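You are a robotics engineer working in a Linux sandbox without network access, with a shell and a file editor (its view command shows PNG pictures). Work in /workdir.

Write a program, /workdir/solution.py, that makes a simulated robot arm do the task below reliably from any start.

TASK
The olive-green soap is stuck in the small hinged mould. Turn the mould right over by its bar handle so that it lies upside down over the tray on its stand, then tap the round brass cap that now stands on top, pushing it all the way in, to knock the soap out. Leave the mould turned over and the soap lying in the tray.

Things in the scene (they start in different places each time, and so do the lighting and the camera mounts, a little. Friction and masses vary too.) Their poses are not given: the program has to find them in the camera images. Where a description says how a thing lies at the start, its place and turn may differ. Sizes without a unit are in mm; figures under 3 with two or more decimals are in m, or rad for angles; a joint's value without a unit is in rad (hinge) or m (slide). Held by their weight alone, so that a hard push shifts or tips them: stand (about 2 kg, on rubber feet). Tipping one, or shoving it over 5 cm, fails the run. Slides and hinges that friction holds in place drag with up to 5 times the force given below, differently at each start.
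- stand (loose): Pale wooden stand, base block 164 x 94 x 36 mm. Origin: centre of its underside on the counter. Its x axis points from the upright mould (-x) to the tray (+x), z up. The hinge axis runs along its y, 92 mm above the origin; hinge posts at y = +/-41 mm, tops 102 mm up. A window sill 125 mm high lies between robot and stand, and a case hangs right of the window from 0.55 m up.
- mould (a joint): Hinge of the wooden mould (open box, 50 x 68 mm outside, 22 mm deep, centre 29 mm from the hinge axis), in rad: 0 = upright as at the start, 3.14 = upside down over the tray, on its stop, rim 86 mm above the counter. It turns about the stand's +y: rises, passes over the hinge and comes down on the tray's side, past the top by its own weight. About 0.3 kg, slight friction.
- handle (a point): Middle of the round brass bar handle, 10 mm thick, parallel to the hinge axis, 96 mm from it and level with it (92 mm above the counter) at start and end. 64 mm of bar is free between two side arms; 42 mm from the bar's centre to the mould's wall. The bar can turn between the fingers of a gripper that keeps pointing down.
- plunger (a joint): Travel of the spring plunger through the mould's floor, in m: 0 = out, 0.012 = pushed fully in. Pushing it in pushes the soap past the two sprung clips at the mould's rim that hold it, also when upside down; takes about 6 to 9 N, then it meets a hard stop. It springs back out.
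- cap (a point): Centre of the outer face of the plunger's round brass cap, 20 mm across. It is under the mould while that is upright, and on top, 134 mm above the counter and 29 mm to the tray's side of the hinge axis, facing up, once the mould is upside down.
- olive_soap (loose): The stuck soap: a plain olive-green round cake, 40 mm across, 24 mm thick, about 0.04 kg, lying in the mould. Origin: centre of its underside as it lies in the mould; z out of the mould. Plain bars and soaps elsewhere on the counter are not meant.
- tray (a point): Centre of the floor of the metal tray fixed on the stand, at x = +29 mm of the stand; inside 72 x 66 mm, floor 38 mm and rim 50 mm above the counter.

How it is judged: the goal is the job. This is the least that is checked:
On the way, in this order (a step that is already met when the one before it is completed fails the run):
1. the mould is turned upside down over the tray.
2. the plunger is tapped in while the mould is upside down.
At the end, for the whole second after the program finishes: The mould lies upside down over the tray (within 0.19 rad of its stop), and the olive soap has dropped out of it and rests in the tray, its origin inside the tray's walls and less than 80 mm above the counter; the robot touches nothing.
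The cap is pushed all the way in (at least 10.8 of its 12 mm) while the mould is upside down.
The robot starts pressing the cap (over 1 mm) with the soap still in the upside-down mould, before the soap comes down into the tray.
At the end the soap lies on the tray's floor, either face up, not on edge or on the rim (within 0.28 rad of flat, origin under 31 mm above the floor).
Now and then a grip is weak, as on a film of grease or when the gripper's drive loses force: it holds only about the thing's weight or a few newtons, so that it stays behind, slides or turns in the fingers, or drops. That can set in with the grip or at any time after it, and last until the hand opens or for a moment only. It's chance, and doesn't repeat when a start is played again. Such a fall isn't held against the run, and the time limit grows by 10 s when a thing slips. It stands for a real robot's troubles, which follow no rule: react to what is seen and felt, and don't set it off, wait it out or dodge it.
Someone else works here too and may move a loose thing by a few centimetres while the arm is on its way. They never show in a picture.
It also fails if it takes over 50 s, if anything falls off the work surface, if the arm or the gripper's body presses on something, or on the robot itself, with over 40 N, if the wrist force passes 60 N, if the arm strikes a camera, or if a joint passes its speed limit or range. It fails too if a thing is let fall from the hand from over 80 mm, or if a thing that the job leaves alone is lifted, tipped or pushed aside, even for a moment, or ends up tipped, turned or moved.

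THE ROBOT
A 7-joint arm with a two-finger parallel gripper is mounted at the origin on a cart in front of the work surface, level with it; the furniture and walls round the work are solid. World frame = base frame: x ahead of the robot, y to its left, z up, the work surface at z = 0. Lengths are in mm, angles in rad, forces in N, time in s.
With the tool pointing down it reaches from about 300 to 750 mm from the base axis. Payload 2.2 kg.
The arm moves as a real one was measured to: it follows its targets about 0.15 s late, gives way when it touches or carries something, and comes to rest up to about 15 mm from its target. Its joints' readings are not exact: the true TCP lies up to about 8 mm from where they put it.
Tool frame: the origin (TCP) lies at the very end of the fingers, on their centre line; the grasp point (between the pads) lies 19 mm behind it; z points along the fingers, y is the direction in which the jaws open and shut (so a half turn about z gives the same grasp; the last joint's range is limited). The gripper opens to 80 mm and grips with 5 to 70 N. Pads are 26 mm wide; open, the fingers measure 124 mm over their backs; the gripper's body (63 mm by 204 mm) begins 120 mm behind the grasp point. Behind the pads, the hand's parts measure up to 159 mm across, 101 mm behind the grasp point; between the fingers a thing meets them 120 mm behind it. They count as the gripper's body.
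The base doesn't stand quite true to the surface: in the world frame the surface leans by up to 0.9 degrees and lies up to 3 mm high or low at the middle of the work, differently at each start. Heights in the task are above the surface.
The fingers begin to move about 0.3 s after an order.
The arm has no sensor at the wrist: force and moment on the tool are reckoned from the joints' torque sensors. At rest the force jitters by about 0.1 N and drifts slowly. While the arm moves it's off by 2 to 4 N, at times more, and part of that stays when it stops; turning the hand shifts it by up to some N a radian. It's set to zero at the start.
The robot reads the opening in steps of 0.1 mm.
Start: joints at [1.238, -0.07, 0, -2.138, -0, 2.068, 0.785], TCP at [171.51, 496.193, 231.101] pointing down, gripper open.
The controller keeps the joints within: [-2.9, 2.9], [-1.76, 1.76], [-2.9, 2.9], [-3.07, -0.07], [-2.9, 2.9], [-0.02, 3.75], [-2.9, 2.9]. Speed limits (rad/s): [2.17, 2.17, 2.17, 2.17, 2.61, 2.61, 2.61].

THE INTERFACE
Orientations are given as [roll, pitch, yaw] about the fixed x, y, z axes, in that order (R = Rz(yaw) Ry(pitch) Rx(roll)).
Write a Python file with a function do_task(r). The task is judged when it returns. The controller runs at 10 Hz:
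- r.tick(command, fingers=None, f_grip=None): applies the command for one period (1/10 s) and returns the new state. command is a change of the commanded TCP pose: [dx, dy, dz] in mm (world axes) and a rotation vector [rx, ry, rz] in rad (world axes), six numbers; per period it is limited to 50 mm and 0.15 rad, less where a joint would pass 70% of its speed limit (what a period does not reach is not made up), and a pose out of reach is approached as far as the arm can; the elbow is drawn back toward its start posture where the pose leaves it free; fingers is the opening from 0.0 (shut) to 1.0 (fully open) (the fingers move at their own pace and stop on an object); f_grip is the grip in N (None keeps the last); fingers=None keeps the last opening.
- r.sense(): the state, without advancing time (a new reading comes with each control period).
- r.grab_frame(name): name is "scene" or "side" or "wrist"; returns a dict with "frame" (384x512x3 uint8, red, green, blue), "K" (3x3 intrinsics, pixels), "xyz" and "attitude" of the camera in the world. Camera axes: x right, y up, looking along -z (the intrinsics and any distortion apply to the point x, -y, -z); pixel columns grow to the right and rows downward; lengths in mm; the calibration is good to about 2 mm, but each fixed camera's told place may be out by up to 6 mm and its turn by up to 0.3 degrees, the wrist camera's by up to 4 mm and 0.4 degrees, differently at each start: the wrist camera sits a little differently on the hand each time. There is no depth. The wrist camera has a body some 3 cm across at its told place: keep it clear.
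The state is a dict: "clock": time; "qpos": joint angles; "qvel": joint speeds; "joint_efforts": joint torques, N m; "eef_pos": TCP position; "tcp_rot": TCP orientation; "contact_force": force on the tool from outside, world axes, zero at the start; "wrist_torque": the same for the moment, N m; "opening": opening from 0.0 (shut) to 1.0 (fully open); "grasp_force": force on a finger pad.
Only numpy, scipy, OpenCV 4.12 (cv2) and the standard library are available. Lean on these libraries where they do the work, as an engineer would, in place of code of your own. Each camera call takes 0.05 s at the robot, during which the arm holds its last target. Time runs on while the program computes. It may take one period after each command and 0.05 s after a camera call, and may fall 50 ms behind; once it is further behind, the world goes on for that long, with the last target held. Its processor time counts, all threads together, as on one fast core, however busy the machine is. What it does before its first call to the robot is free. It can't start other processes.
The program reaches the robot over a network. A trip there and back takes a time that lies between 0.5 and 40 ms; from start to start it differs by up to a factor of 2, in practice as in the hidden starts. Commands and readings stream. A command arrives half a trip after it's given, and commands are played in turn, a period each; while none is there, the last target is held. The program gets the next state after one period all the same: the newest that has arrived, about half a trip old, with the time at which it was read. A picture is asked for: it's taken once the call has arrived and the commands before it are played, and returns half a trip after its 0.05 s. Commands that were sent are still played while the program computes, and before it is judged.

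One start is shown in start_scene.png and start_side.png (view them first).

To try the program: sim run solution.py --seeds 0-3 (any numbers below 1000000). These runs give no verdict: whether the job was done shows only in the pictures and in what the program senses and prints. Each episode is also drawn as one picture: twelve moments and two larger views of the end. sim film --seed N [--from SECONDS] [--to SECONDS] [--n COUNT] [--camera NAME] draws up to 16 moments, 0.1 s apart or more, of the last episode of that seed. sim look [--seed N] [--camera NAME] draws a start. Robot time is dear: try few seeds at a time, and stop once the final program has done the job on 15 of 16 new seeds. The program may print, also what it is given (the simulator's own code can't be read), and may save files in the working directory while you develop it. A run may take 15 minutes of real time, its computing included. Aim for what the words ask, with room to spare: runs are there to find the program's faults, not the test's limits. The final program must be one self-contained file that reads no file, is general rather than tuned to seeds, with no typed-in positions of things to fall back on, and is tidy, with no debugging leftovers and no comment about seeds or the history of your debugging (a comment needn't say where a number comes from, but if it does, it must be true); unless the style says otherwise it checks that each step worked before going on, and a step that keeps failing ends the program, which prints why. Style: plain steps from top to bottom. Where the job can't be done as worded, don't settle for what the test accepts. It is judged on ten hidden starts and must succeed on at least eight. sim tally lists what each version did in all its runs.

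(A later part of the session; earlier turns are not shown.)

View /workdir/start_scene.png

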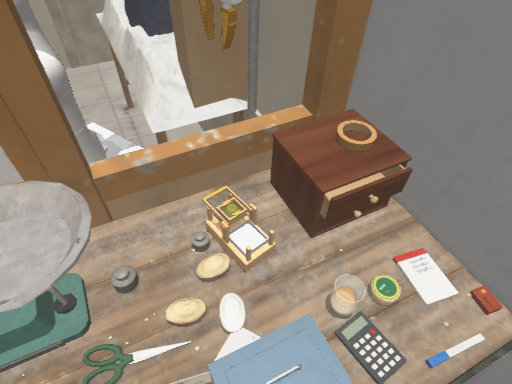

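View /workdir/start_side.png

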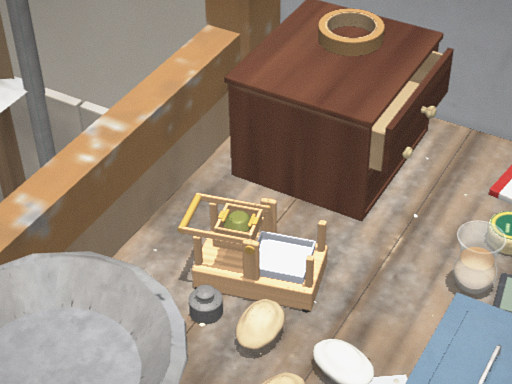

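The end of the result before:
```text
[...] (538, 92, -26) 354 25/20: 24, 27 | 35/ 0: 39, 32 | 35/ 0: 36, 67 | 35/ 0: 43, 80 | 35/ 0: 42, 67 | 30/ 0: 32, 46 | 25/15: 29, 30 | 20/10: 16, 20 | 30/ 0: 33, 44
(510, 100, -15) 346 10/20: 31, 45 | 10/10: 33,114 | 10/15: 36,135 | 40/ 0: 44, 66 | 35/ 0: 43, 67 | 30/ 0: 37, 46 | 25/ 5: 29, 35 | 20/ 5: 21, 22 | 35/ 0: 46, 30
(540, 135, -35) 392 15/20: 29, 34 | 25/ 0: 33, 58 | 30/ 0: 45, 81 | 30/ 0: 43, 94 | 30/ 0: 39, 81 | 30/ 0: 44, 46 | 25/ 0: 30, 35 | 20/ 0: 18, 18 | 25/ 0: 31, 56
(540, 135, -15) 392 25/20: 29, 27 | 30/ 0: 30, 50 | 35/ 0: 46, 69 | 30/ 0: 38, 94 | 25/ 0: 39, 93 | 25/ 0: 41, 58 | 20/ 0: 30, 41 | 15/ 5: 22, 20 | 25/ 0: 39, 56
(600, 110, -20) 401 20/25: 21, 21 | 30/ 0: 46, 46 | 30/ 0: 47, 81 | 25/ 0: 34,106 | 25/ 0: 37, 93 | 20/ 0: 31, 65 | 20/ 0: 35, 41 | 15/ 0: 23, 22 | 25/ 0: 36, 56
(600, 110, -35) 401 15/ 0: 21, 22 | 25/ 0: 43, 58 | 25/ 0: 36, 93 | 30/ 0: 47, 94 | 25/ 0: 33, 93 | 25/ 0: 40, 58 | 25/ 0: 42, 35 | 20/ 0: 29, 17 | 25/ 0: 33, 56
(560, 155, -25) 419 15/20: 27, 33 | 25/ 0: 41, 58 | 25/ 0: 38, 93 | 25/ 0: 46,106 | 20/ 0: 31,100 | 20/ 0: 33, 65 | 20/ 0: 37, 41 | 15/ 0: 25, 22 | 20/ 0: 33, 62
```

```bash
cd /workdir; python3 - <<'E'
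from u import *
O=[pickle.load(open(f,'rb')) for f in sorted(glob.glob('d/p0*'))];o3,l=pickle.load(open('d/p3.pkl','rb'))
def show(im):
    h=cv2.cvtColor(im.astype('f')/255,cv2.COLOR_RGB2HSV)
    H=cv2.applyColorMap(np.uint8(np.clip((h[...,0]-20)/60,0,1)*255),cv2.COLORMAP_JET);H[h[...,1]<.45]=0
    S=cv2.applyColorMap(np.uint8(h[...,1]*255),cv2.COLORMAP_JET)
    return np.vstack([im[...,::-1],H,S])
r1=np.hstack([show(cv2.resize(o['side']['frame'][140:270,150:350],None,fx=2,fy=2)) for o in O[:9:2]])
r2=np.hstack([show(o['wrist']['frame'][80:340,100:500]) for o in (o3[0],o3[1],o3[3],O[1],O[2])])
cv2.imwrite('m.png',np.vstack([r1,r2]))
h=cv2.cvtColor(o3[1]['wrist']['frame'].astype('f')/255,cv2.COLOR_RGB2HSV)
print(h[200,280:312].T);print(h[300,60:180:10].T);print(h[195:235:4,395].T)
for o in O:
    h=cv2.cvtColor(cv2.GaussianBlur(o['wrist']['frame'].astype('f')/255,(0,0),.7),cv2.COLOR_RGB2HSV)
    m=((h[...,1]>.75)&(h[...,0]>33)&(h[...,0]<50)).astype('u1');n,L,st,c=cv2.connectedComponentsWithStats(m)
    out=[]
    for i in sorted(np.argsort(-st[1:,4])[:2]+1,key=lambda i:c[i,0]):
        y,x=np.nonzero(L==i);out+=[x[y<=y.min()+1].mean(),y.min()]
    print(np.array(out))
f=O[0]['wrist'];T=fk(O[0]['s']['qpos'])[-1]
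print(proj(f,np.array([[x,y,0] for x in(13,10,0,-10,-13) for y in (-40,40)])@T[:3,:3].T+T[:3,3]))
E
```

View /workdir/m.png

```text
[[32.31 21.82 21.82 30.   27.27 30.   36.   38.92 39.37 39.47 39.49 40.   38.25 38.52 40.   38.57 38.52 38.78 40.5  39.   40.25 37.89 36.36 31.07 28.85 28.16 29.43 28.93 30.   28.89 30.55 26.67]
 [ 0.22  0.19  0.2   0.17  0.19  0.18  0.25  0.48  0.65  0.68  0.7   0.72  0.68  0.69  0.69  0.71  0.67  0.69  0.68  0.7   0.69  0.69  0.59  0.53  0.52  0.49  0.5   0.51  0.52  0.5   0.5   0.5 ]
 [ 0.24  0.23  0.22  0.23  0.23  0.22  0.24  0.3   0.38  0.44  0.44  0.44  0.46  0.46  0.46  0.46  0.47  0.47  0.46  0.45  0.45  0.43  0.44  0.41  0.39  0.39  0.42  0.43  0.44  0.42  0.43  0.42]]
[[ 0.   35.29 36.49 35.65 33.91 34.5  36.46 37.22 37.18 36.3  35.56 34.52]
 [ 0.    0.55  0.85  0.78  0.78  0.82  0.81  0.82  0.81  0.84  0.84  0.8 ]
 [ 0.92  0.36  0.34  0.35  0.35  0.38  0.38  0.38  0.35  0.38  0.38  0.36]]
[[61.94 65.81 62.14 67.5  64.14 63.87 60.   64.14 63.53 61.76]
 [ 0.56  0.53  0.49  0.56  0.5   0.57  0.55  0.6   0.57  0.59]
 [ 0.22  0.23  0.22  0.22  0.23  0.21  0.2   0.38  0.47  0.45]]
[199.83 222.   344.   221.  ]
[197.38 219.   342.86 218.  ]
[192. 222. 346. 225.]
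[199.9  222.   342.86 221.  ]
[195.43 217.   341.57 214.  ]
[199.8 212.  344.  212. ]
[199.38 220.   345.45 219.  ]
[194.67 221.   343.17 222.  ]
[195.83 219.   341.1  218.  ]
[[201.46 213.1 ]
 [338.67 212.98]
 [201.69 217.93]
 [338.33 217.81]
 [202.44 233.73]
 [337.21 233.62]
 [203.18 249.11]
 [336.13 249.  ]
 [203.39 253.64]
 [335.81 253.54]]
```

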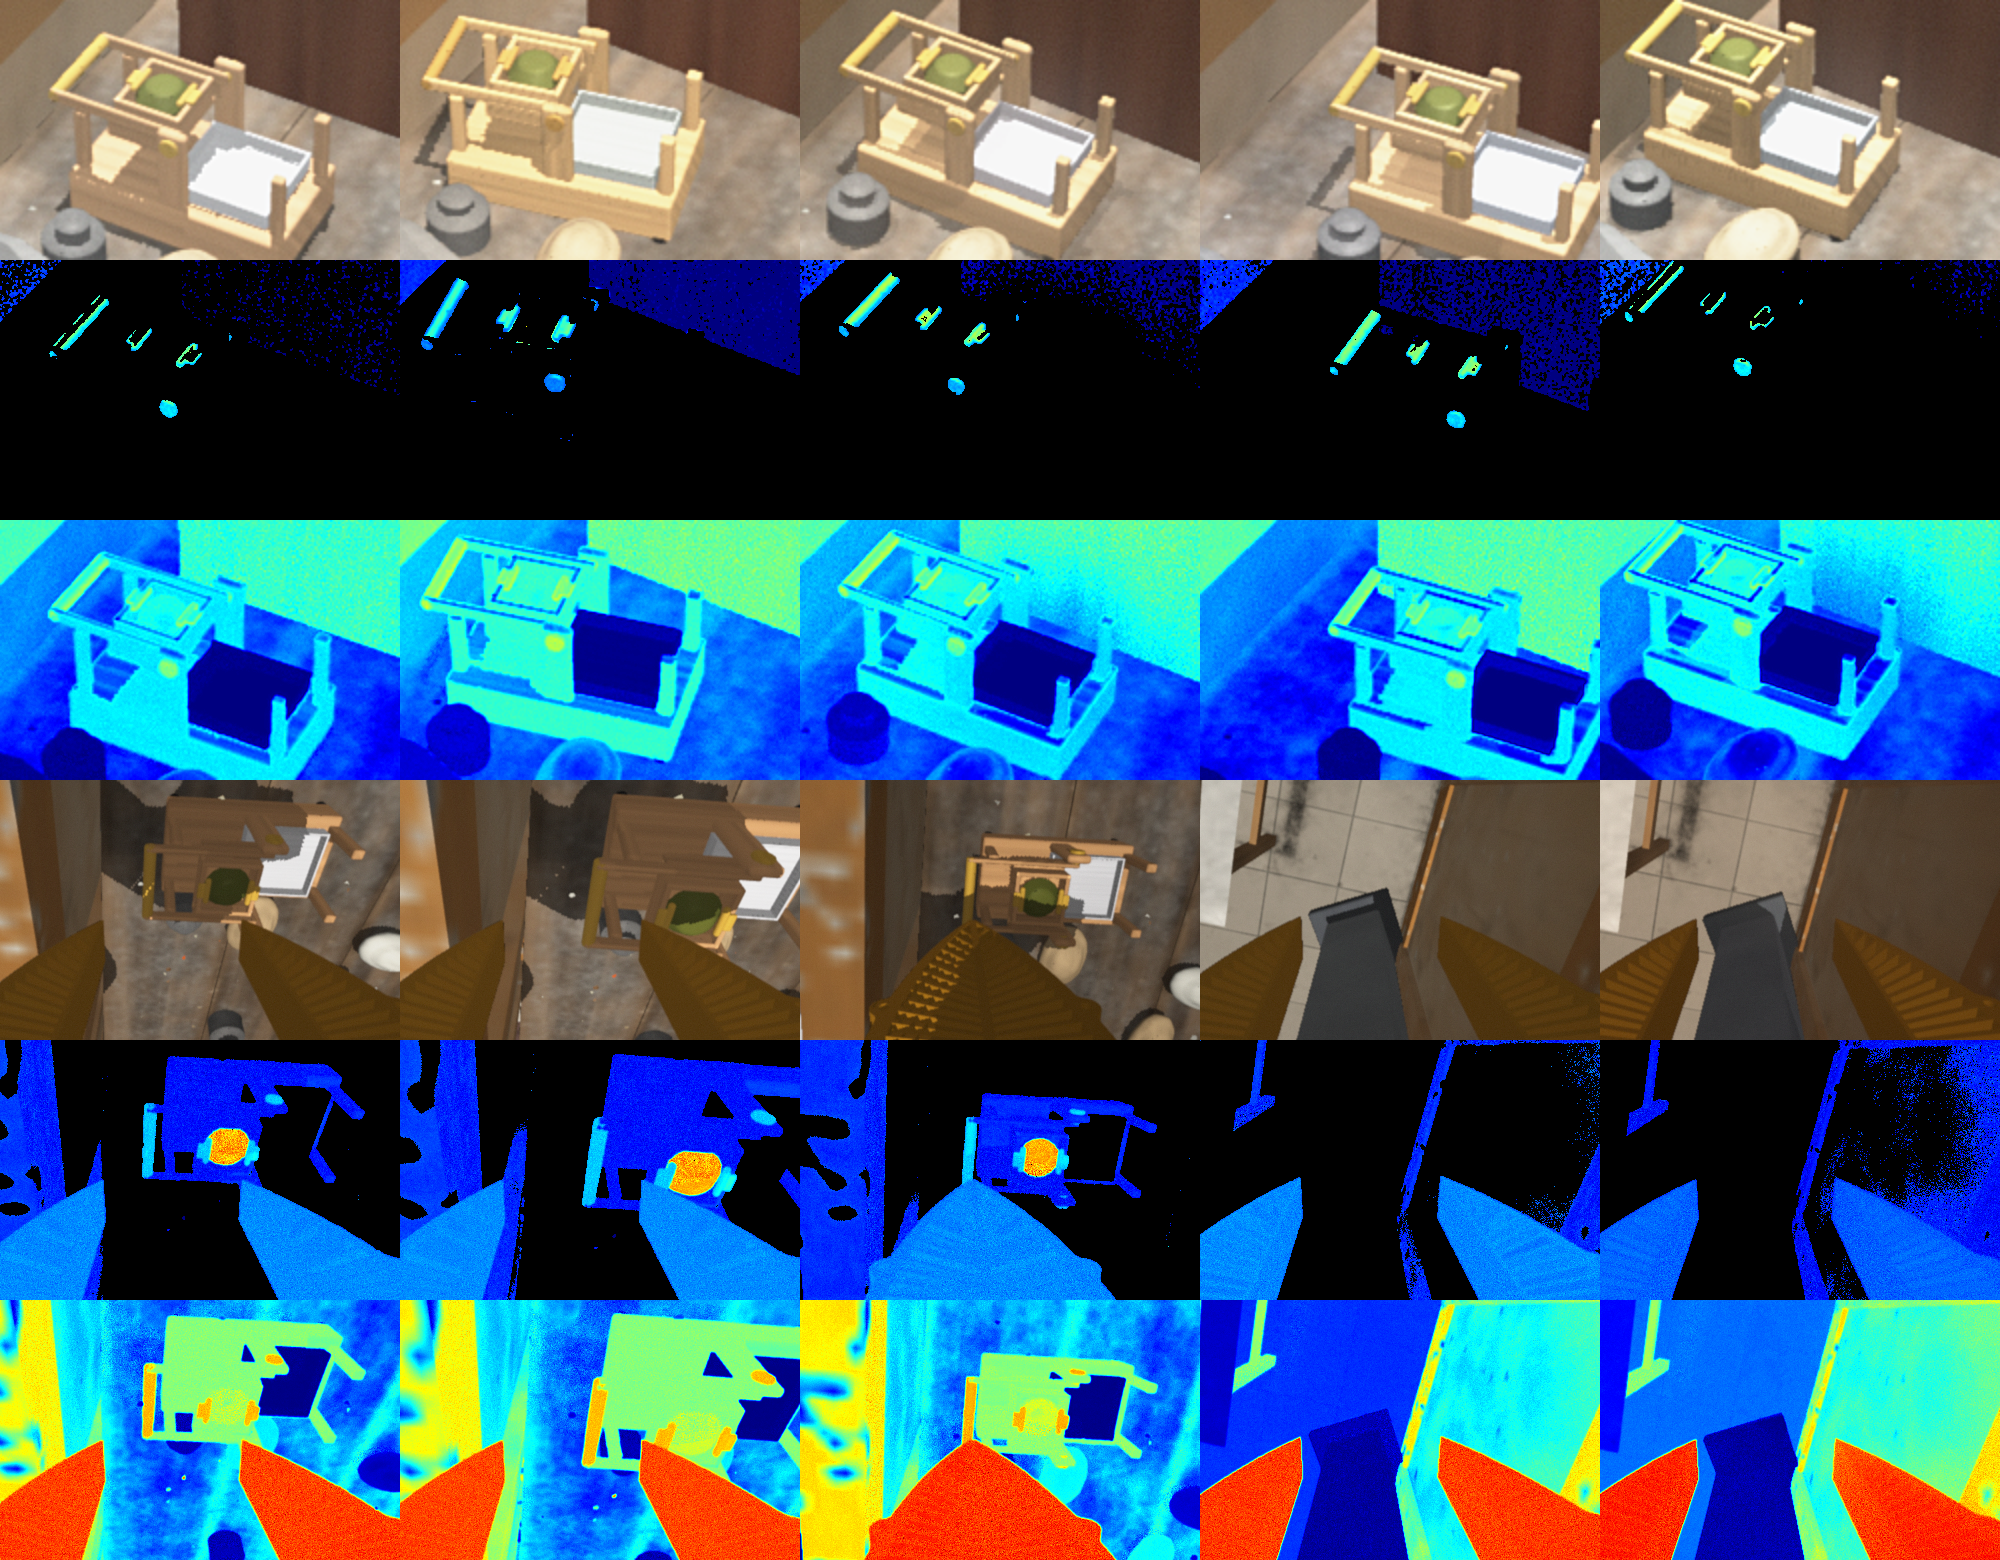

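```bash
cd /workdir; python3 - <<'E'
from u import *
o=pickle.load(open('d/p2.pkl','rb'))[-4:]
im=[cv2.resize(np.uint8(np.clip(x['wrist']['frame'][150:320,330:512,::-1]*2.2,0,255)),None,fx=5,fy=5,interpolation=cv2.INTER_CUBIC) for x in o]
cv2.imwrite('m.png',np.vstack([np.hstack(im[:2]),np.hstack(im[2:])]))
W=np.array([[.86,-.51,0],[.51,.86,0],[0,0,1]])
def v(x,y):
    i=int(x>=1024)+2*int(y>=768);return o[i]['wrist'],((x%1024)/2,(y%768)/2)
for z in (550,558,567):
  print(z,[W@onz(*v(*p),z) for p in ((757,408),(938,332),(1848,438),(2047,392),(857,1283),(1023,1283))])
print([W@x['wrist']['xyz'] for x in o])
E
```

View /workdir/m.png

```text
550 [array([199.75, 101.12, 550.  ]), array([313.94, 124.62, 550.  ]), array([204.72, 107.2 , 550.  ]), array([300.84, 117.91, 550.  ]), array([216.64, 102.29, 550.  ]), array([279.16, 112.19, 550.  ])]
558 [array([212.26,  82.04, 558.  ]), array([333.13, 106.92, 558.  ]), array([213.51,  87.46, 558.  ]), array([315.47,  98.82, 558.  ]), array([220.4 ,  84.42, 558.  ]), array([286.41,  94.87, 558.  ])]
567 [array([226.33,  60.58, 567.  ]), array([354.73,  87.01, 567.  ]), array([223.41,  65.26, 567.  ]), array([331.93,  77.35, 567.  ]), array([224.63,  64.32, 567.  ]), array([294.57,  75.39, 567.  ])]
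[array([-13.79, 426.81, 413.41]), array([ 59.94, 432.19, 418.28]), array([149.32, 422.36, 406.72]), array([238.11, 421.54, 401.52])]
```

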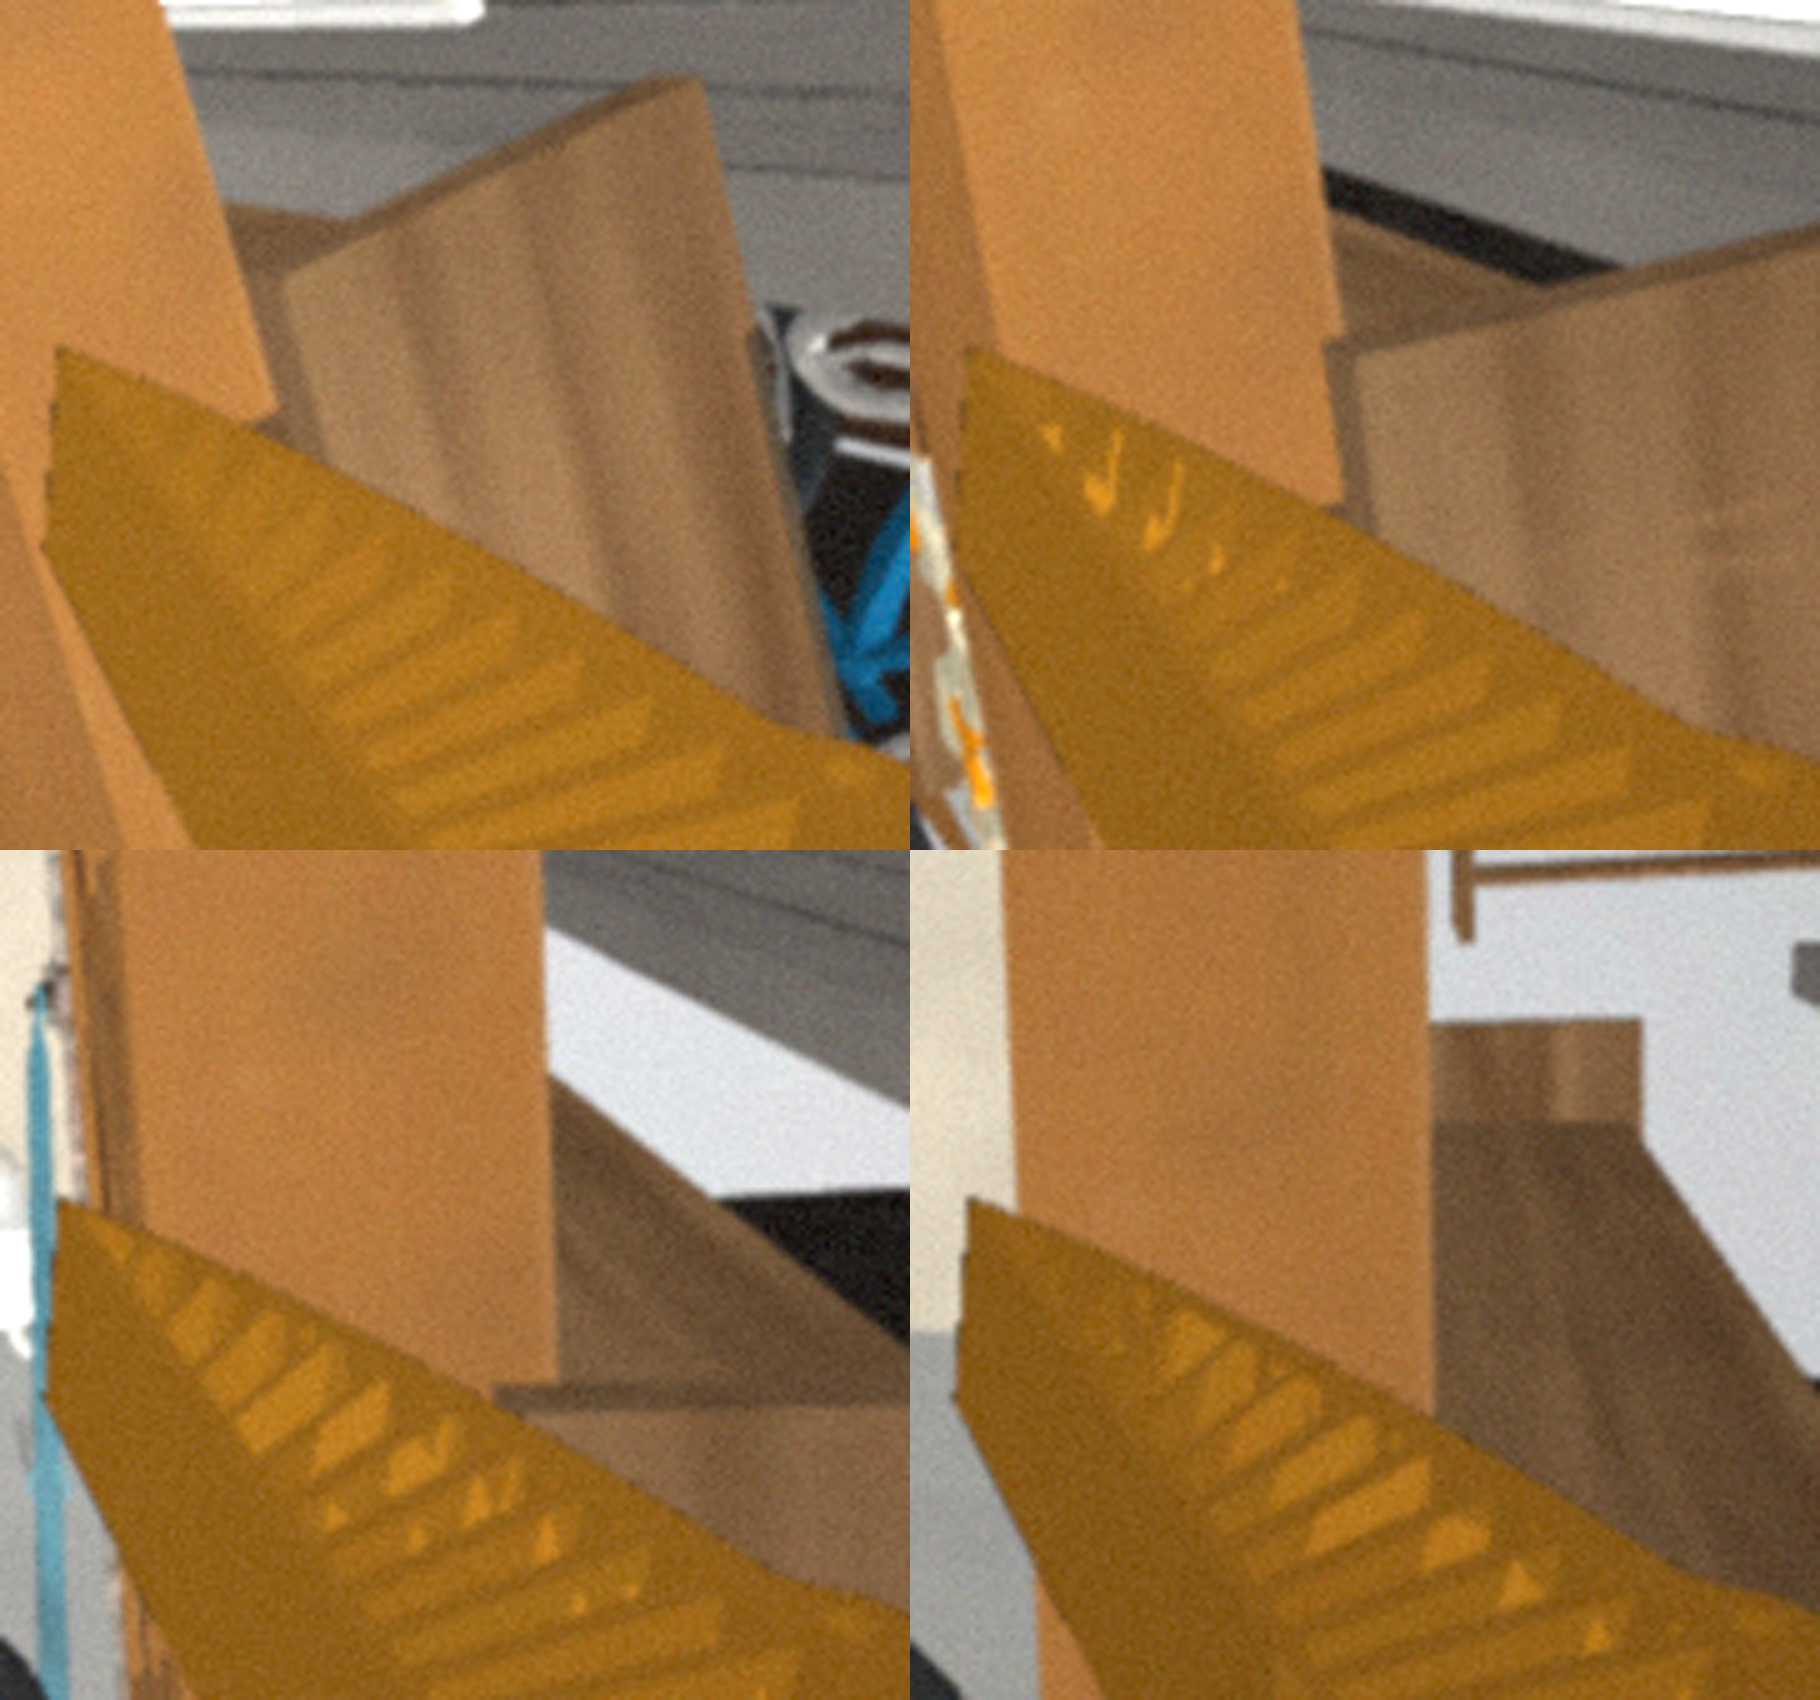

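```bash
cd /workdir; cat > solution.py <<'E'
"""Turn the soap mould over by its bar handle, then press its cap to knock the soap out.

The side camera finds the stand, tells which way up the mould lies and sees the soap in the
tray. The wrist camera places the bar and the cap relative to the fingers. With the hand
upright the elbow would hit the right window post, so the hand works leaning to the left.
Lengths are in mm, angles in rad, forces in N.
"""
from dataclasses import dataclass

import cv2
import numpy as np
from scipy.interpolate import interp1d
from scipy.ndimage import gaussian_filter1d
from scipy.spatial.transform import Rotation, Slerp

UP = np.array([0.0, 0.0, 1.0])
PERIOD = 0.1
TRIES = 4

# The stand, in its own frame.
HINGE = np.array([0.0, 0.0, 92.0])
SOAP_IN_MOULD = np.array([-29.0, 0.0, 96.0])
SOAP_IN_TRAY = np.array([29.0, 0.0, 56.0])
CAP = np.array([29.0, 0.0, 134.0])
OVERHEAD = np.array([0.0, 0.0, 225.0])
HANDLE_RADIUS = 96.0
BAR_LENGTH = 76
PLUNGER_TRAVEL = 12.0
LET_GO_ANGLE = np.radians(169)      # any lower, the wrist camera comes near the drawer box

# The hand, in the tool frame.
GRASP_POINT = np.array([0.0, 0.0, -17.0])
TIP_CORNER = np.array([12.5, 0.0, 0.0])     # the fingertips' lowest corner as the hand leans
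FULL_OPENING = 80.0
WORK_OPENING = 40.0
BAR_GRIP = 14.0
PRESS_FORCE = 20.0

# Keep-out boxes round the fixed furniture, in the window's frame: inward, leftward, up.
WINDOW = Rotation.from_euler("z", np.radians(-30.7))
KEEP_OUT = np.array([[[163, -200, 0], [253, 32, 1500]],        # right post
                     [[222, -200, 550], [360, 80, 1500]],      # hanging case
                     [[160, 0, 0], [230, 700, 128]],           # sill
                     [[315, 472, 0], [570, 760, 185]]])        # drawer box
MARGIN = 30.0
# Balls (x, y, z, radius) that cover the hand, in the tool frame, and the right side of the
# elbow, in a frame on the elbow joint that runs outward, rightward and up.
HAND_BALLS = np.array([[80, -8, -185, 19]]
                      + [[15, y, -156, 20] for y in range(-84, 85, 21)]
                      + [[0, s * y, z, 14] for s in (-1, 1)
                         for y, z in ((31, -45), (38, -60), (44, -75), (48, -90), (48, -120))])
ELBOW_BALLS = np.array([[-18, 73, 0, 38], [18, 73, 0, 38], [55, 45, 0, 44],
                        [90, 22, 0, 50], [125, 0, 0, 56], [175, 0, 0, 56]])
LEANS = np.radians([(left, back) for left in range(16, 43) for back in range(0, 29, 2)])


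class Failure(Exception):
    """A step could not be done."""


@dataclass
class Stand:
    origin: np.ndarray
    yaw: float

    @property
    def turn(self):
        return Rotation.from_euler("z", self.yaw)

    def world(self, local):
        return self.origin + self.turn.apply(local)

    def local(self, world):
        return self.turn.inv().apply(world - self.origin)

    def shifted(self, shift):
        return Stand(self.origin + shift, self.yaw)


def stand_with(local, world, yaw):
    """The stand whose point `local` lies at `world`."""
    return Stand(world - Rotation.from_euler("z", yaw).apply(local), yaw)


def handle(angle):
    """The bar's middle in the stand's frame, at a given angle of the mould."""
    return HINGE + HANDLE_RADIUS * np.array([-np.cos(angle), 0.0, np.sin(angle)])


# ---------------------------------------------------------------- seeing

class View:
    """A picture with its camera's pose, and two colour measures that shade hardly alters."""

    def __init__(self, shot):
        self.K = shot["K"]
        self.place = np.array(shot["xyz"], float)
        self.axes = Rotation.from_euler("xyz", shot["attitude"]).as_matrix() * [1, -1, -1]
        red, green, blue = cv2.split(np.log(shot["frame"].astype(np.float32) + 4))
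        self.yellow = 2 * green - red - blue    # high on brass, olive soap and the fingers
        self.green = green - red

    def ray(self, pixel):
        return self.axes @ np.linalg.solve(self.K, [pixel[0], pixel[1], 1.0])

    def at_height(self, pixel, z):
        ray = self.ray(pixel)
        return self.place + ray * (z - self.place[2]) / ray[2]

    def olive(self):
        yellow, green = (cv2.GaussianBlur(c, (0, 0), 1) for c in (self.yellow, self.green))
        return ((yellow > 0.28) & (green > -0.03) & (green < 0.25)).astype(np.uint8)

    def from_above(self, image, stand, centre, reach):
        """Map the level plane round `centre` in the stand's frame, at 1 mm a pixel."""
        corner = stand.world(centre - [reach, reach, 0]) - self.place
        plane = np.column_stack([stand.turn.as_matrix()[:, :2], corner])
        return cv2.warpPerspective(image, self.K @ self.axes.T @ plane, (2 * reach + 1,) * 2,
                                   flags=cv2.INTER_LINEAR | cv2.WARP_INVERSE_MAP,
                                   borderMode=cv2.BORDER_REPLICATE)


def blob_at(mask, seed):
    """The (x, y) pixels of the blob that holds the pixel `seed`."""
    labels = cv2.connectedComponents(mask.astype(np.uint8))[1]
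    return np.argwhere(mask & (labels == labels[seed[1], seed[0]]))[:, ::-1]


@dataclass
class Bar:
    contrast: float
    middle: np.ndarray
    right_end: np.ndarray
    length: float
    yaw: float


def find_bar(view, stand, angle, reach):
    """The clearest narrow brass stripe round where the handle should be, or None."""
    centre = handle(angle)
    top = cv2.GaussianBlur(view.from_above(view.yellow, stand, centre, reach), (0, 0), 1)
    narrow = cv2.morphologyEx(top, cv2.MORPH_TOPHAT, np.ones((1, 19), np.uint8))
    _, contrast, _, peak = cv2.minMaxLoc(cv2.blur(narrow, (7, 51), borderType=cv2.BORDER_CONSTANT))
    mask = cv2.morphologyEx((narrow > 0.5 * contrast).astype(np.uint8), cv2.MORPH_CLOSE,
                            np.ones((11, 1), np.uint8))
    points = blob_at(mask > 0, peak).astype(np.float32) - reach
    if contrast < 0.18 or len(points) < 200:
        return None
    dx, dy, x, y = cv2.fitLine(points, cv2.DIST_L2, 0, 0.01, 0.01).ravel()
    along = np.array([dx, dy]) * np.sign(dy)
    first, last = np.percentile((points - [x, y]) @ along, [1, 99])
    right, left = (stand.world(centre + np.append([x, y] + s * along, 0)) for s in (first, last))
    return Bar(contrast, (right + left) / 2, right, last - first,
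               stand.yaw - np.arctan2(along[0], along[1]))


def see_stand(view, guess, angle):
    """The stand near `guess` if its whole bar is seen with the mould at `angle`, else None."""
    for reach in (100, 55):
        bar = find_bar(view, guess, angle, reach)
        if bar is None:
            return None
        guess = stand_with(handle(angle), bar.middle, bar.yaw)
    return guess if abs(bar.length - BAR_LENGTH) < 16 else None


def find_cap(view, stand):
    """The centre of the brass disc round where the cap should be, or None."""
    reach = 36
    top = cv2.GaussianBlur(view.from_above(view.yellow, stand, CAP, reach), (0, 0), 1)
    radius = np.hypot(*np.mgrid[-17:18, -17:18])
    disc, ring = radius <= 10, (radius >= 13) & (radius <= 17)
    match = cv2.matchTemplate(top, np.float32(disc / disc.sum() - ring / ring.sum()), cv2.TM_CCORR)
    _, contrast, _, corner = cv2.minMaxLoc(match)
    x, y = np.add(corner, 17)
    points = blob_at(top > top[y - 5:y + 6, x - 5:x + 6].mean() - contrast / 2, (x, y)) - reach
    if contrast < 0.15 or not 200 < len(points) < 800:
        return None
    far_edge = np.percentile(points[:, 1], 0.5)     # the near edge merges with the cap's side
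    face = points[points[:, 1] < far_edge + 15]
    return stand.world(CAP + [face[:, 0].mean(), far_edge + 9.5, 0])


def soap_in_tray(view, stand):
    tray = view.from_above(view.olive(), stand, SOAP_IN_TRAY, 36)
    return tray[:45].sum() > 150        # the mould hides the tray's far side


def wrist_camera_error(view, state):
    """How far the wrist camera sits from its told place, in the tool frame, judged by where it
    sees the open fingertips."""
    mask = (cv2.GaussianBlur(view.yellow, (0, 0), 1) > 0.42).astype(np.uint8)
    count, labels, stats, centres = cv2.connectedComponentsWithStats(mask)
    if count < 3:
        return np.zeros(3)
    fingers = sorted(np.argsort(stats[1:, cv2.CC_STAT_AREA])[-2:] + 1, key=lambda i: centres[i, 0])
    tip_row = stats[fingers, cv2.CC_STAT_TOP].mean() - 1
    rows = labels[int(tip_row) + 8:int(tip_row) + 24]
    left = rows.shape[1] - 0.5 - np.argmax(rows[:, ::-1] == fingers[0], axis=1).mean()
    right = np.argmax(rows == fingers[1], axis=1).mean() - 0.5
    depth = view.K[0, 0] * state["opening"] * FULL_OPENING / (right - left)
    seen = view.place + depth * view.ray([(left + right) / 2, tip_row])
    tool = Rotation.from_euler("xyz", state["tcp_rot"])
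    error = TIP_CORNER - tool.inv().apply(seen - state["eef_pos"])
    return error if np.linalg.norm(error) < 10 else np.zeros(3)


# ---------------------------------------------------------------- choosing the hand's lean

def leaning(stand, lean):
    """The tool's orientation: jaws across the bar, leaning (to the left, back)."""
    tilt = Rotation.from_euler("xy", -np.asarray(lean))
    return stand.turn * tilt * Rotation.from_euler("xz", [np.pi, np.pi / 2])


def unit(vectors):
    return vectors / np.linalg.norm(vectors, axis=-1, keepdims=True)


def elbow_frames(tcp, tool_z):
    """The elbow's place and axes for each tool pose, with the arm in an upright plane."""
    shoulder, upper_arm, forearm, wrist_offset, hand = 333 * UP, 326.6, 392.8, 88, 312
    last_joint = tcp - hand * tool_z
    elbow = shoulder + upper_arm * UP
    for _ in range(3):
        reach = last_joint - elbow
        wrist = last_joint - wrist_offset * unit(np.cross(tool_z, np.cross(reach, tool_z)))
        span = np.linalg.norm(wrist - shoulder, axis=1, keepdims=True)
        bend = np.clip((upper_arm ** 2 + span ** 2 - forearm ** 2) / (2 * upper_arm * span), -1, 1)
        rise = np.arcsin((wrist - shoulder)[:, 2:] / span) + np.arccos(bend)
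        outward = unit(wrist * [1, 1, 0])
        elbow = shoulder + upper_arm * (np.cos(rise) * outward + np.sin(rise) * UP)
    axes = np.stack(np.broadcast_arrays(outward, np.cross(outward, UP), UP), axis=2)
    return elbow, axes


def clearance(places, axes, balls):
    """For each frame, the least gap between its balls and the keep-out boxes."""
    centres = (places[:, None] + balls[:, :3] @ axes.transpose(0, 2, 1)) @ WINDOW.as_matrix()
    out = np.maximum(KEEP_OUT[:, 0] - centres[:, :, None], centres[:, :, None] - KEEP_OUT[:, 1])
    distance = np.linalg.norm(np.maximum(out, 0), axis=3) + np.minimum(out.max(axis=3), 0)
    return (distance - balls[:, 3:]).min(axis=(1, 2))


def best_lean(stand, point, most_back=np.inf):
    """The least lean that keeps elbow and hand clear with the grasp point at `point`."""
    leans = LEANS[LEANS[:, 1] <= most_back]
    axes = leaning(stand, leans).as_matrix()
    tcp = stand.world(point) - axes @ GRASP_POINT
    gaps = np.array([clearance(tcp, axes, HAND_BALLS),
                     clearance(*elbow_frames(tcp, axes[:, :, 2]), ELBOW_BALLS)])
    cost = (np.maximum(MARGIN - gaps, 0) ** 2).sum(axis=0) + leans ** 2 @ [100, 400]
    return leans[np.argmin(cost)]


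def pose(stand, point, lean, part=GRASP_POINT):
    """The TCP's place and orientation that put a part of the hand at a point of the stand."""
    turn = leaning(stand, lean)
    return stand.world(point) - turn.apply(part), turn


def route(stand, points, last_lean):
    """Poses through the points, with a clear lean that changes smoothly to `last_lean`."""
    leans = [best_lean(stand, point) for point in points[:-1]] + [last_lean]
    leans[:-1] = gaussian_filter1d(leans, 0.8, axis=0, mode="nearest")[:-1]
    return [pose(stand, point, lean) for point, lean in zip(points, leans)]


# ---------------------------------------------------------------- moving

class Arm:
    """Keeps the wanted TCP pose, and a trim on the command that makes up for the arm's give."""

    def __init__(self, robot):
        self.robot = robot
        self.state = robot.sense()
        self.wanted = self.sent = np.array(self.state["eef_pos"])
        self.turn = Rotation.from_euler("xyz", self.state["tcp_rot"])
        self.trim = np.zeros(3)
        self.camera_error = wrist_camera_error(View(robot.grab_frame("wrist")), self.state)

    @property
    def force(self):
        return np.array(self.state["contact_force"])

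    @property
    def opening(self):
        return self.state["opening"] * FULL_OPENING

    def look(self, camera):
        view = View(self.robot.grab_frame(camera))
        if camera == "wrist":
            view.place += self.turn.apply(self.camera_error)
        return view

    def step(self, place, turn, **fingers):
        target = place + self.trim
        command = np.append(target - self.sent, (turn * self.turn.inv()).as_rotvec())
        self.state = self.robot.tick(command, **fingers)
        self.wanted, self.sent, self.turn = place, target, turn

    def hold(self, periods=1):
        for _ in range(periods):
            self.step(self.wanted, self.turn)

    def set_fingers(self, opening, grip):
        self.step(self.wanted, self.turn, fingers=opening / FULL_OPENING, f_grip=grip)

    def travel(self, poses, speed):
        """Move through the poses, easing in and out; yields after each period."""
        places = np.array([self.wanted] + [place for place, _ in poses])
        turns = Rotation.concatenate([self.turn] + [turn for _, turn in poses])
        legs = np.hypot(np.linalg.norm(np.diff(places, axis=0), axis=1),
                        200 * (turns[1:] * turns[:-1].inv()).magnitude())
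        marks = np.append(0, np.cumsum(legs + 1e-6))
        pace = np.convolve(np.ones(int(marks[-1] / speed / PERIOD) + 1), np.ones(4))
        stations = np.minimum(marks[-1] * np.cumsum(pace) / pace.sum(), marks[-1])
        for place, turn in zip(interp1d(marks, places, axis=0)(stations),
                               Slerp(marks, turns)(stations)):
            self.step(place, turn)
            yield

    def move(self, poses, speed):
        for _ in self.travel(poses, speed):
            pass

    def go_to(self, stand, point, lean, speed=180):
        """Take the grasp point straight to a point of the stand."""
        start = stand.local(self.wanted + self.turn.apply(GRASP_POINT))
        points = np.linspace(start, point, int(np.linalg.norm(point - start) / 40) + 2)[1:]
        self.move(route(stand, points, lean), speed)

    def settle(self):
        """Trim the command until the arm rests where it is wanted."""
        self.hold(2)
        for _ in range(8):
            miss = self.wanted - self.state["eef_pos"]
            if np.linalg.norm(miss) < 1.2:
                break
            self.trim += 0.35 * miss
            self.hold()

    def give_way(self, force, directions, slack):
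        """Trim the command to ease any force beyond `slack` along the given directions."""
        for direction in directions:
            load = force @ direction
            self.trim += direction * np.clip(0.15 * (load - np.clip(load, -slack, slack)), -2, 2)


# ---------------------------------------------------------------- the steps

def find_stand(arm):
    """Find the olive soap that has the brass bar beside it."""
    for camera in ("side", "scene") * 2:
        view = arm.look(camera)
        _, _, stats, centres = cv2.connectedComponentsWithStats(view.olive())
        for blob in np.argsort(-stats[1:, cv2.CC_STAT_AREA])[:6] + 1:
            soap = view.at_height(centres[blob], SOAP_IN_MOULD[2])
            for yaw in np.radians(sorted(range(-180, 180, 15), key=abs)):
                stand = see_stand(view, stand_with(SOAP_IN_MOULD, soap, yaw), 0)
                if stand and np.linalg.norm(stand.world(SOAP_IN_MOULD) - soap) < 15:
                    return stand
    raise Failure("the mould with the olive soap is not to be seen")


def check_mould(arm, last_seen):
    """Where the side camera sees the stand now, and whether the mould is turned over."""
    for _ in range(TRIES):
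        view = arm.look("side")
        for angle in (0, np.pi):
            stand = see_stand(view, last_seen, angle)
            if stand:
                return stand, angle > 0
        arm.hold(3)
    raise Failure("the mould's handle is seen on neither of its stops")


def rise_overhead(arm, stand):
    arm.go_to(stand, OVERHEAD, best_lean(stand, OVERHEAD), speed=250)
    arm.hold(2)


def sight_bar(arm, seen):
    """The stand in the side view, and the wrist camera's place and its line of sight to the
    bar's right end (the drawer box can hide the other), both in that stand's frame."""
    view = arm.look("wrist")
    seen, _ = check_mould(arm, seen)
    bar = find_bar(view, seen, 0, 60)
    return seen, bar and (seen.local(view.place), seen.local(bar.right_end))


def hover_over_bar(arm, stand):
    lean = best_lean(stand, handle(0))
    back_off = stand.turn.inv().apply(leaning(stand, lean).apply([0, 0, -55]))
    arm.go_to(stand, handle(0) + back_off, lean)
    arm.settle()
    return lean


def locate_bar(arm, seen):
    """Sight the bar from overhead and from close by. Returns the stand as the side camera sees
    it, and as it lies for the arm (None if the sightings don't agree)."""
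    seen, far = sight_bar(arm, seen)
    for _ in range(TRIES):
        aimed_at = seen
        hover_over_bar(arm, aimed_at)
        seen, near = sight_bar(arm, seen)
        if np.linalg.norm(seen.world(handle(0)) - aimed_at.world(handle(0))) < 8:
            break
    if not (far and near):
        return seen, None
    far_slope, near_slope = ((eye - end) / (eye - end)[2] for eye, end in (far, near))
    height = (far[1] - near[1])[0] / (near_slope - far_slope)[0]
    shift = near[1] + height * near_slope + [0, BAR_LENGTH / 2, 0] - handle(0)
    return seen, seen.shifted(seen.turn.apply(shift)) if np.linalg.norm(shift) < 35 else None


def holds_bar(arm):
    return 5 < arm.opening < 15


def grip_bar(arm, stand):
    """Come down round the bar and close on it; False if something is in the way or it's missed."""
    lean = best_lean(stand, handle(0))
    place, turn = pose(stand, handle(0), lean)
    unloaded = arm.force
    for _ in arm.travel([(place - turn.apply([0, 0, 36]), turn), (place, turn)], 70):
        if np.linalg.norm(arm.force - unloaded) > 9:
            return False
    arm.settle()
    unloaded = arm.force
    arm.set_fingers(0, BAR_GRIP)
    for _ in range(8):
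        arm.give_way(arm.force - unloaded, [turn.apply([0, 1, 0])], slack=1.5)
        arm.hold()
    return holds_bar(arm)


def swing_over(arm, stand):
    """Carry the bar round the hinge until it is just above its stop, or slips out."""
    angles = np.linspace(0, LET_GO_ANGLE, 16)[1:]
    last_lean = best_lean(stand, handle(LET_GO_ANGLE), most_back=np.radians(14))  # clear of the cap
    across = stand.turn.apply([0, 1, 0])
    for _ in arm.travel(route(stand, [handle(angle) for angle in angles], last_lean), 85):
        if not holds_bar(arm) or np.linalg.norm(arm.force) > 25:
            print("lost hold of the bar, or the mould jams")
            return
        spoke = arm.wanted + arm.turn.apply(GRASP_POINT) - stand.world(HINGE)
        arm.give_way(arm.force, [unit(spoke), across], slack=3.5)
    arm.hold(2)


def let_go(arm):
    """Open a little, and draw the fingers back from the bar before they open further."""
    arm.set_fingers(26, BAR_GRIP)
    arm.hold(6)
    arm.move([(arm.wanted + 35 * unit(UP - arm.turn.apply(UP)), arm.turn)], 120)
    arm.set_fingers(WORK_OPENING, BAR_GRIP)


def turn_mould(arm, seen):
    """Turn the mould over. Returns the stand in the side view, and the shift from there to
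    where it lies for the arm."""
    shift = np.zeros(3)
    for _ in range(TRIES):
        rise_overhead(arm, seen)
        seen, stand = locate_bar(arm, seen)
        if stand is None:
            print("the wrist camera could not place the bar")
            continue
        shift = stand.origin - seen.origin
        if grip_bar(arm, stand):
            swing_over(arm, stand)
        else:
            print("missed the bar")
        let_go(arm)
        seen, turned_over = check_mould(arm, seen)
        if turned_over:
            return seen, shift
    raise Failure("the mould could not be turned over")


def press_cap(arm, stand, lean):
    """Push the cap down to its hard stop with the shut fingertips; True if it went all the way."""
    above = pose(stand, CAP + 9 * UP, lean, TIP_CORNER)
    arm.set_fingers(0, 40)
    arm.move([above], 60)
    arm.settle()
    unloaded = arm.force
    load = depth = 0.0
    for _ in range(70):
        load = (arm.force - unloaded)[2]
        depth = above[0][2] - 9 - arm.state["eef_pos"][2]
        if load > PRESS_FORCE or depth > PLUNGER_TRAVEL + 8:
            break
        arm.step(arm.wanted - UP * (1.8 if load < 11 else 0.8), arm.turn)
    arm.hold(3)
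    arm.move([(above[0] + 20 * UP, above[1])], 90)
    return load > PRESS_FORCE and abs(depth - PLUNGER_TRAVEL) < 7


def knock_out_soap(arm, seen, shift):
    for _ in range(TRIES):
        stand = seen.shifted(shift)
        lean = best_lean(stand, CAP + 8 * UP)
        arm.set_fingers(60, BAR_GRIP)
        arm.go_to(stand, CAP + 55 * UP, lean)
        arm.settle()
        cap = find_cap(arm.look("wrist"), stand)
        pushed_in = cap is not None and press_cap(arm, stand_with(CAP, cap, stand.yaw), lean)
        seen, turned_over = check_mould(arm, seen)
        if not turned_over:
            raise Failure("the mould no longer lies upside down")
        if pushed_in and soap_in_tray(arm.look("side"), seen):
            return
        print("the soap is not in the tray" if pushed_in else "the cap was not pushed in")
    raise Failure("the soap could not be knocked out")


def do_task(r):
    arm = Arm(r)
    try:
        seen = find_stand(arm)
        arm.set_fingers(WORK_OPENING, BAR_GRIP)
        seen, shift = turn_mould(arm, seen)
        knock_out_soap(arm, seen, shift)
        print("done: the mould is turned over and the soap lies in the tray")
    except Failure as failure:
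        print("stopped:", failure)
E
cat > t1.py <<'E'
from u import *
import solution as S,time
O=[pickle.load(open(f,'rb')) for f in sorted(glob.glob('d/p0*'))];o3,l=pickle.load(open('d/p3.pkl','rb'))
class A:
    def __init__(s,o,c=None):s.o=o;s.c=c
    def look(s,n):return S.View(s.o[s.c or n])
for o in O+o3:
    t=time.time();st=S.find_stand(A(o));t=time.time()-t;b=S.find_bar(S.View(o['side']),st,0,55)
    try: s2=S.find_stand(A(o,'scene'))
    except S.Failure: s2=S.Stand(np.zeros(3),0)
    print(st.origin,round(np.degrees(st.yaw),1),s2.origin,round(np.degrees(s2.yaw),1),np.array([b.contrast,b.length,t]),S.see_stand(S.View(o['side']),st,np.pi),S.soap_in_tray(S.View(o['side']),st),S.wrist_camera_error(S.View(o['wrist']),o['s']),S.WINDOW.inv().apply(st.origin))
for o in o3: print(S.find_bar(S.View(o['wrist']),st,0,60))
t=time.time();S.best_lean(st,S.handle(0));print(time.time()-t)
E
python3 t1.py
cat > t2.py <<'E'
from fake import *
import clr,c5,solution as S,sys
from multiprocessing import Pool
clr.CASE[:]=S.WINDOW.apply([[224,78,0],[355,78,0],[355,-50,0],[224,-50,0]])[:,:2]
FING=np.array([[x,s*y,z] for x in (-13,13) for s in (-1,1) for y,z in ((23,0),(37,-30),(44,-45),(51,-60),(57,-75),(61,-90),(61,-120))])
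def job(a):
    st=S.Stand(np.array([a[0],a[1],2.]),np.radians(a[2]));r=Fake([0,1,1,1,1,1,0],.05)
    tk=r.tick;r.tick=lambda c,**k:tk(c)
    S.View=lambda x:0;S.wrist_camera_error=lambda *a:0;S.holds_bar=lambda a:True
    arm=S.Arm(r);marks=[0];m=lambda:marks.append(len(r.H))
    S.rise_overhead(arm,st);m();l0=S.hover_over_bar(arm,st);arm.hold(4);m();S.grip_bar(arm,st);m();S.swing_over(arm,st);m();S.let_go(arm);m()
    lean=S.best_lean(st,S.CAP+8*S.UP);arm.go_to(st,S.CAP+55*S.UP,lean);arm.hold(5);m();S.press_cap(arm,st,lean);m()
    C=[]
    for t,p,q in r.H:
        R=Ro.from_matrix(fk(q)[-1][:3,:3]);C.append([clr.clear(q).min(),min(*c5.hand(p,R),c5.boxd(p+R.apply(FING)))])
    C=np.array(C);Q=np.array([h[2] for h in r.H])
    return f'{a} '+'|'.join('%3.0f %3.0f'%tuple(C[i:j].min(0)) for i,j in zip(marks,marks[1:]))+f' t={r.t:.1f} v={abs(np.diff(Q,axis=0)).max()*10:.2f} q4={Q[:,3].max():.2f} '+' '.join('%d/%d'%tuple(np.degrees(S.best_lean(st,S.handle(np.radians(t)))).round()) for t in (0,11,22,34,56,90,120,145,169))+' %d/%d'%tuple(np.degrees(lean).round())
if __name__=='__main__':
    for s in Pool(4).map(job,((550,25,-35),(525,55,-33),(525,55,-15),(595,55,-35),(595,55,-15),(625,55,-25),(538,92,-26),(510,100,-15),(540,135,-35),(540,135,-15),(600,110,-20),(600,110,-35),(560,155,-25))):print(s)
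E
OMP_NUM_THREADS=1 python3 t2.py
```

```text
[531.47 100.39   0.  ] -28.6 [525.83 106.03   0.  ] -28.1 [ 0.4  70.39  0.1 ] None False [ 2.91 -0.79  2.43] [405.73 357.66   0.  ]
[546.51  73.19   0.  ] -20.4 [544.95  73.13   0.  ] -21.1 [ 0.39 62.04  0.01] None False [0.56 0.18 2.95] [432.55 341.95   0.  ]
[518.9  102.88   0.  ] -16.5 [518.37 104.19   0.  ] -15.7 [ 0.34 61.99  0.01] None False [2.72 2.59 2.93] [393.65 353.38   0.  ]
[521.21  73.92   0.  ] -26.1 [517.78  71.08   0.  ] -27.0 [ 0.39 72.    0.01] None False [ 3.43 -0.61  1.1 ] [410.42 329.67   0.  ]
[539.17 129.74  -0.  ] -27.3 [533.14 131.76   0.  ] -28.1 [ 0.43 71.27  0.01] None False [-2.3   2.16  6.58] [397.37 386.83  -0.  ]
[589.34  77.86   0.  ] -24.5 [593.89  72.13   0.  ] -24.1 [ 0.48 65.    0.01] None False [-1.96 -0.89 -0.24] [466.99 367.83   0.  ]
[598.99 106.74   0.  ] -24.1 [593.07 104.16   0.  ] -23.6 [ 0.45 71.38  0.01] None False [ 1.18 -1.03  3.76] [460.55 397.59   0.  ]
[496.5  114.71   0.  ] -18.2 [0. 0. 0.] 0.0 [ 0.4 62.   0.1] None False [1.77 1.29 2.2 ] [368.35 352.12   0.  ]
[512.04 146.94   0.  ] -25.1 [513.06 148.09   0.  ] -24.9 [ 0.38 73.98  0.01] None False [1.39 1.07 2.37] [365.26 387.77   0.  ]
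[531.62  99.62   0.  ] -28.3 [0. 0. 0.] 0.0 [ 0.29 72.01  0.01] None False [ 3.14 -0.88  1.8 ] [406.26 357.08   0.  ]
(550, 25, -35)  20  78| 18  44| 12  11|  8   4|  8   4| 11  28| 27   4 t=20.4 v=1.27 q4=-1.22 19/28 22/26 35/4 38/8 42/16 42/28 38/28 41/0 35/0 36/26
(525, 55, -33)  15  83| 33  26| 29   9| 18  -8| 18  -8| 21  26| 19  11 t=19.9 v=1.09 q4=-1.34 28/24 23/22 24/28 38/0 41/6 42/18 39/28 42/0 37/0 34/24
(525, 55, -15)   7  85|  8  32| 39  23|  0  15|  4  15| 10  34| 25  12 t=20.4 v=1.21 q4=-1.80 42/4 16/20 16/16 16/14 16/16 42/0 42/10 38/16 28/8 38/4
(595, 55, -35)  34  68| 25  50| 24  12|  8  13|  8  24| 10  57| 26  18 t=18.7 v=1.30 q4=-1.09 22/6 26/10 30/12 32/14 42/0 40/0 35/0 30/0 26/0 36/0
(595, 55, -15)  32  62| 15  44| 10   8| 10   8| 19  20| 21  45| 35  10 t=19.9 v=1.19 q4=-1.26 24/28 27/28 35/0 38/2 41/6 41/18 41/0 35/0 27/0 39/0
(625, 55, -25)  35  53| 17  53| 17  15|  5  14|  4  40|  5  66| 27  27 t=18.9 v=1.18 q4=-1.07 21/6 27/10 31/12 34/14 42/0 38/0 31/0 24/0 19/0 33/0
(538, 92, -26)  32  75| 40  34| 38  15| 28   6| 28   6| 29  40| 31  19 t=18.4 v=1.15 q4=-1.35 30/12 31/14 34/14 35/0 36/0 36/8 42/0 38/0 32/0 33/18
(510, 100, -15)  13  80| 10  21| 32   4|  9   5| 22  17| 26  43| 30  20 t=19.7 v=1.20 q4=-1.65 34/0 37/0 16/12 16/10 16/12 39/0 37/6 35/16 27/10 35/4
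(540, 135, -35)  34  56| 34  29| 34  13| 29  14| 29  14| 30  34| 38  21 t=17.8 v=0.95 q4=-1.28 20/2 23/0 25/0 26/0 27/0 28/8 36/0 33/0 29/0 35/0
(540, 135, -15)  35  51| 31  31| 29   9| 24   9| 24   9| 26  17| 28  26 t=18.1 v=1.18 q4=-1.68 25/2 30/2 31/0 32/0 33/0 30/0 34/0 28/22 21/20 28/10
(600, 110, -20)  37  38| 33  37| 33  11| 20  12| 19  26| 20  19| 44   4 t=19.3 v=1.27 q4=-1.22 23/26 25/0 27/0 28/0 30/4 36/0 31/0 25/0 20/0 32/16
(600, 110, -35)  39  43| 28  20| 28  15| 15  16| 14  29| 16  37| 27  26 t=18.1 v=1.23 q4=-1.12 16/2 18/2 20/4 23/6 33/2 33/0 29/0 25/0 21/0 29/0
(560, 155, -25)  40  36| 29  18| 29  15| 24  -1| 28  -2| 25   5| 25  22 t=18.8 v=1.18 q4=-1.33 17/6 19/12 21/18 24/10 25/0 24/4 23/16 19/18 16/16 21/14
Traceback (most recent call last):
  File "/workdir/t1.py", line 8, in <module>
    t=time.time();st=S.find_stand(A(o));t=time.time()-t;b=S.find_bar(S.View(o['side']),st,0,55)
                     ~~~~~~~~~~~~^^^^^^
  File "/workdir/solution.py", line 363, in find_stand
    raise Failure("the mould with the olive soap is not to be seen")
solution.Failure: the mould with the olive soap is not to be seen
```

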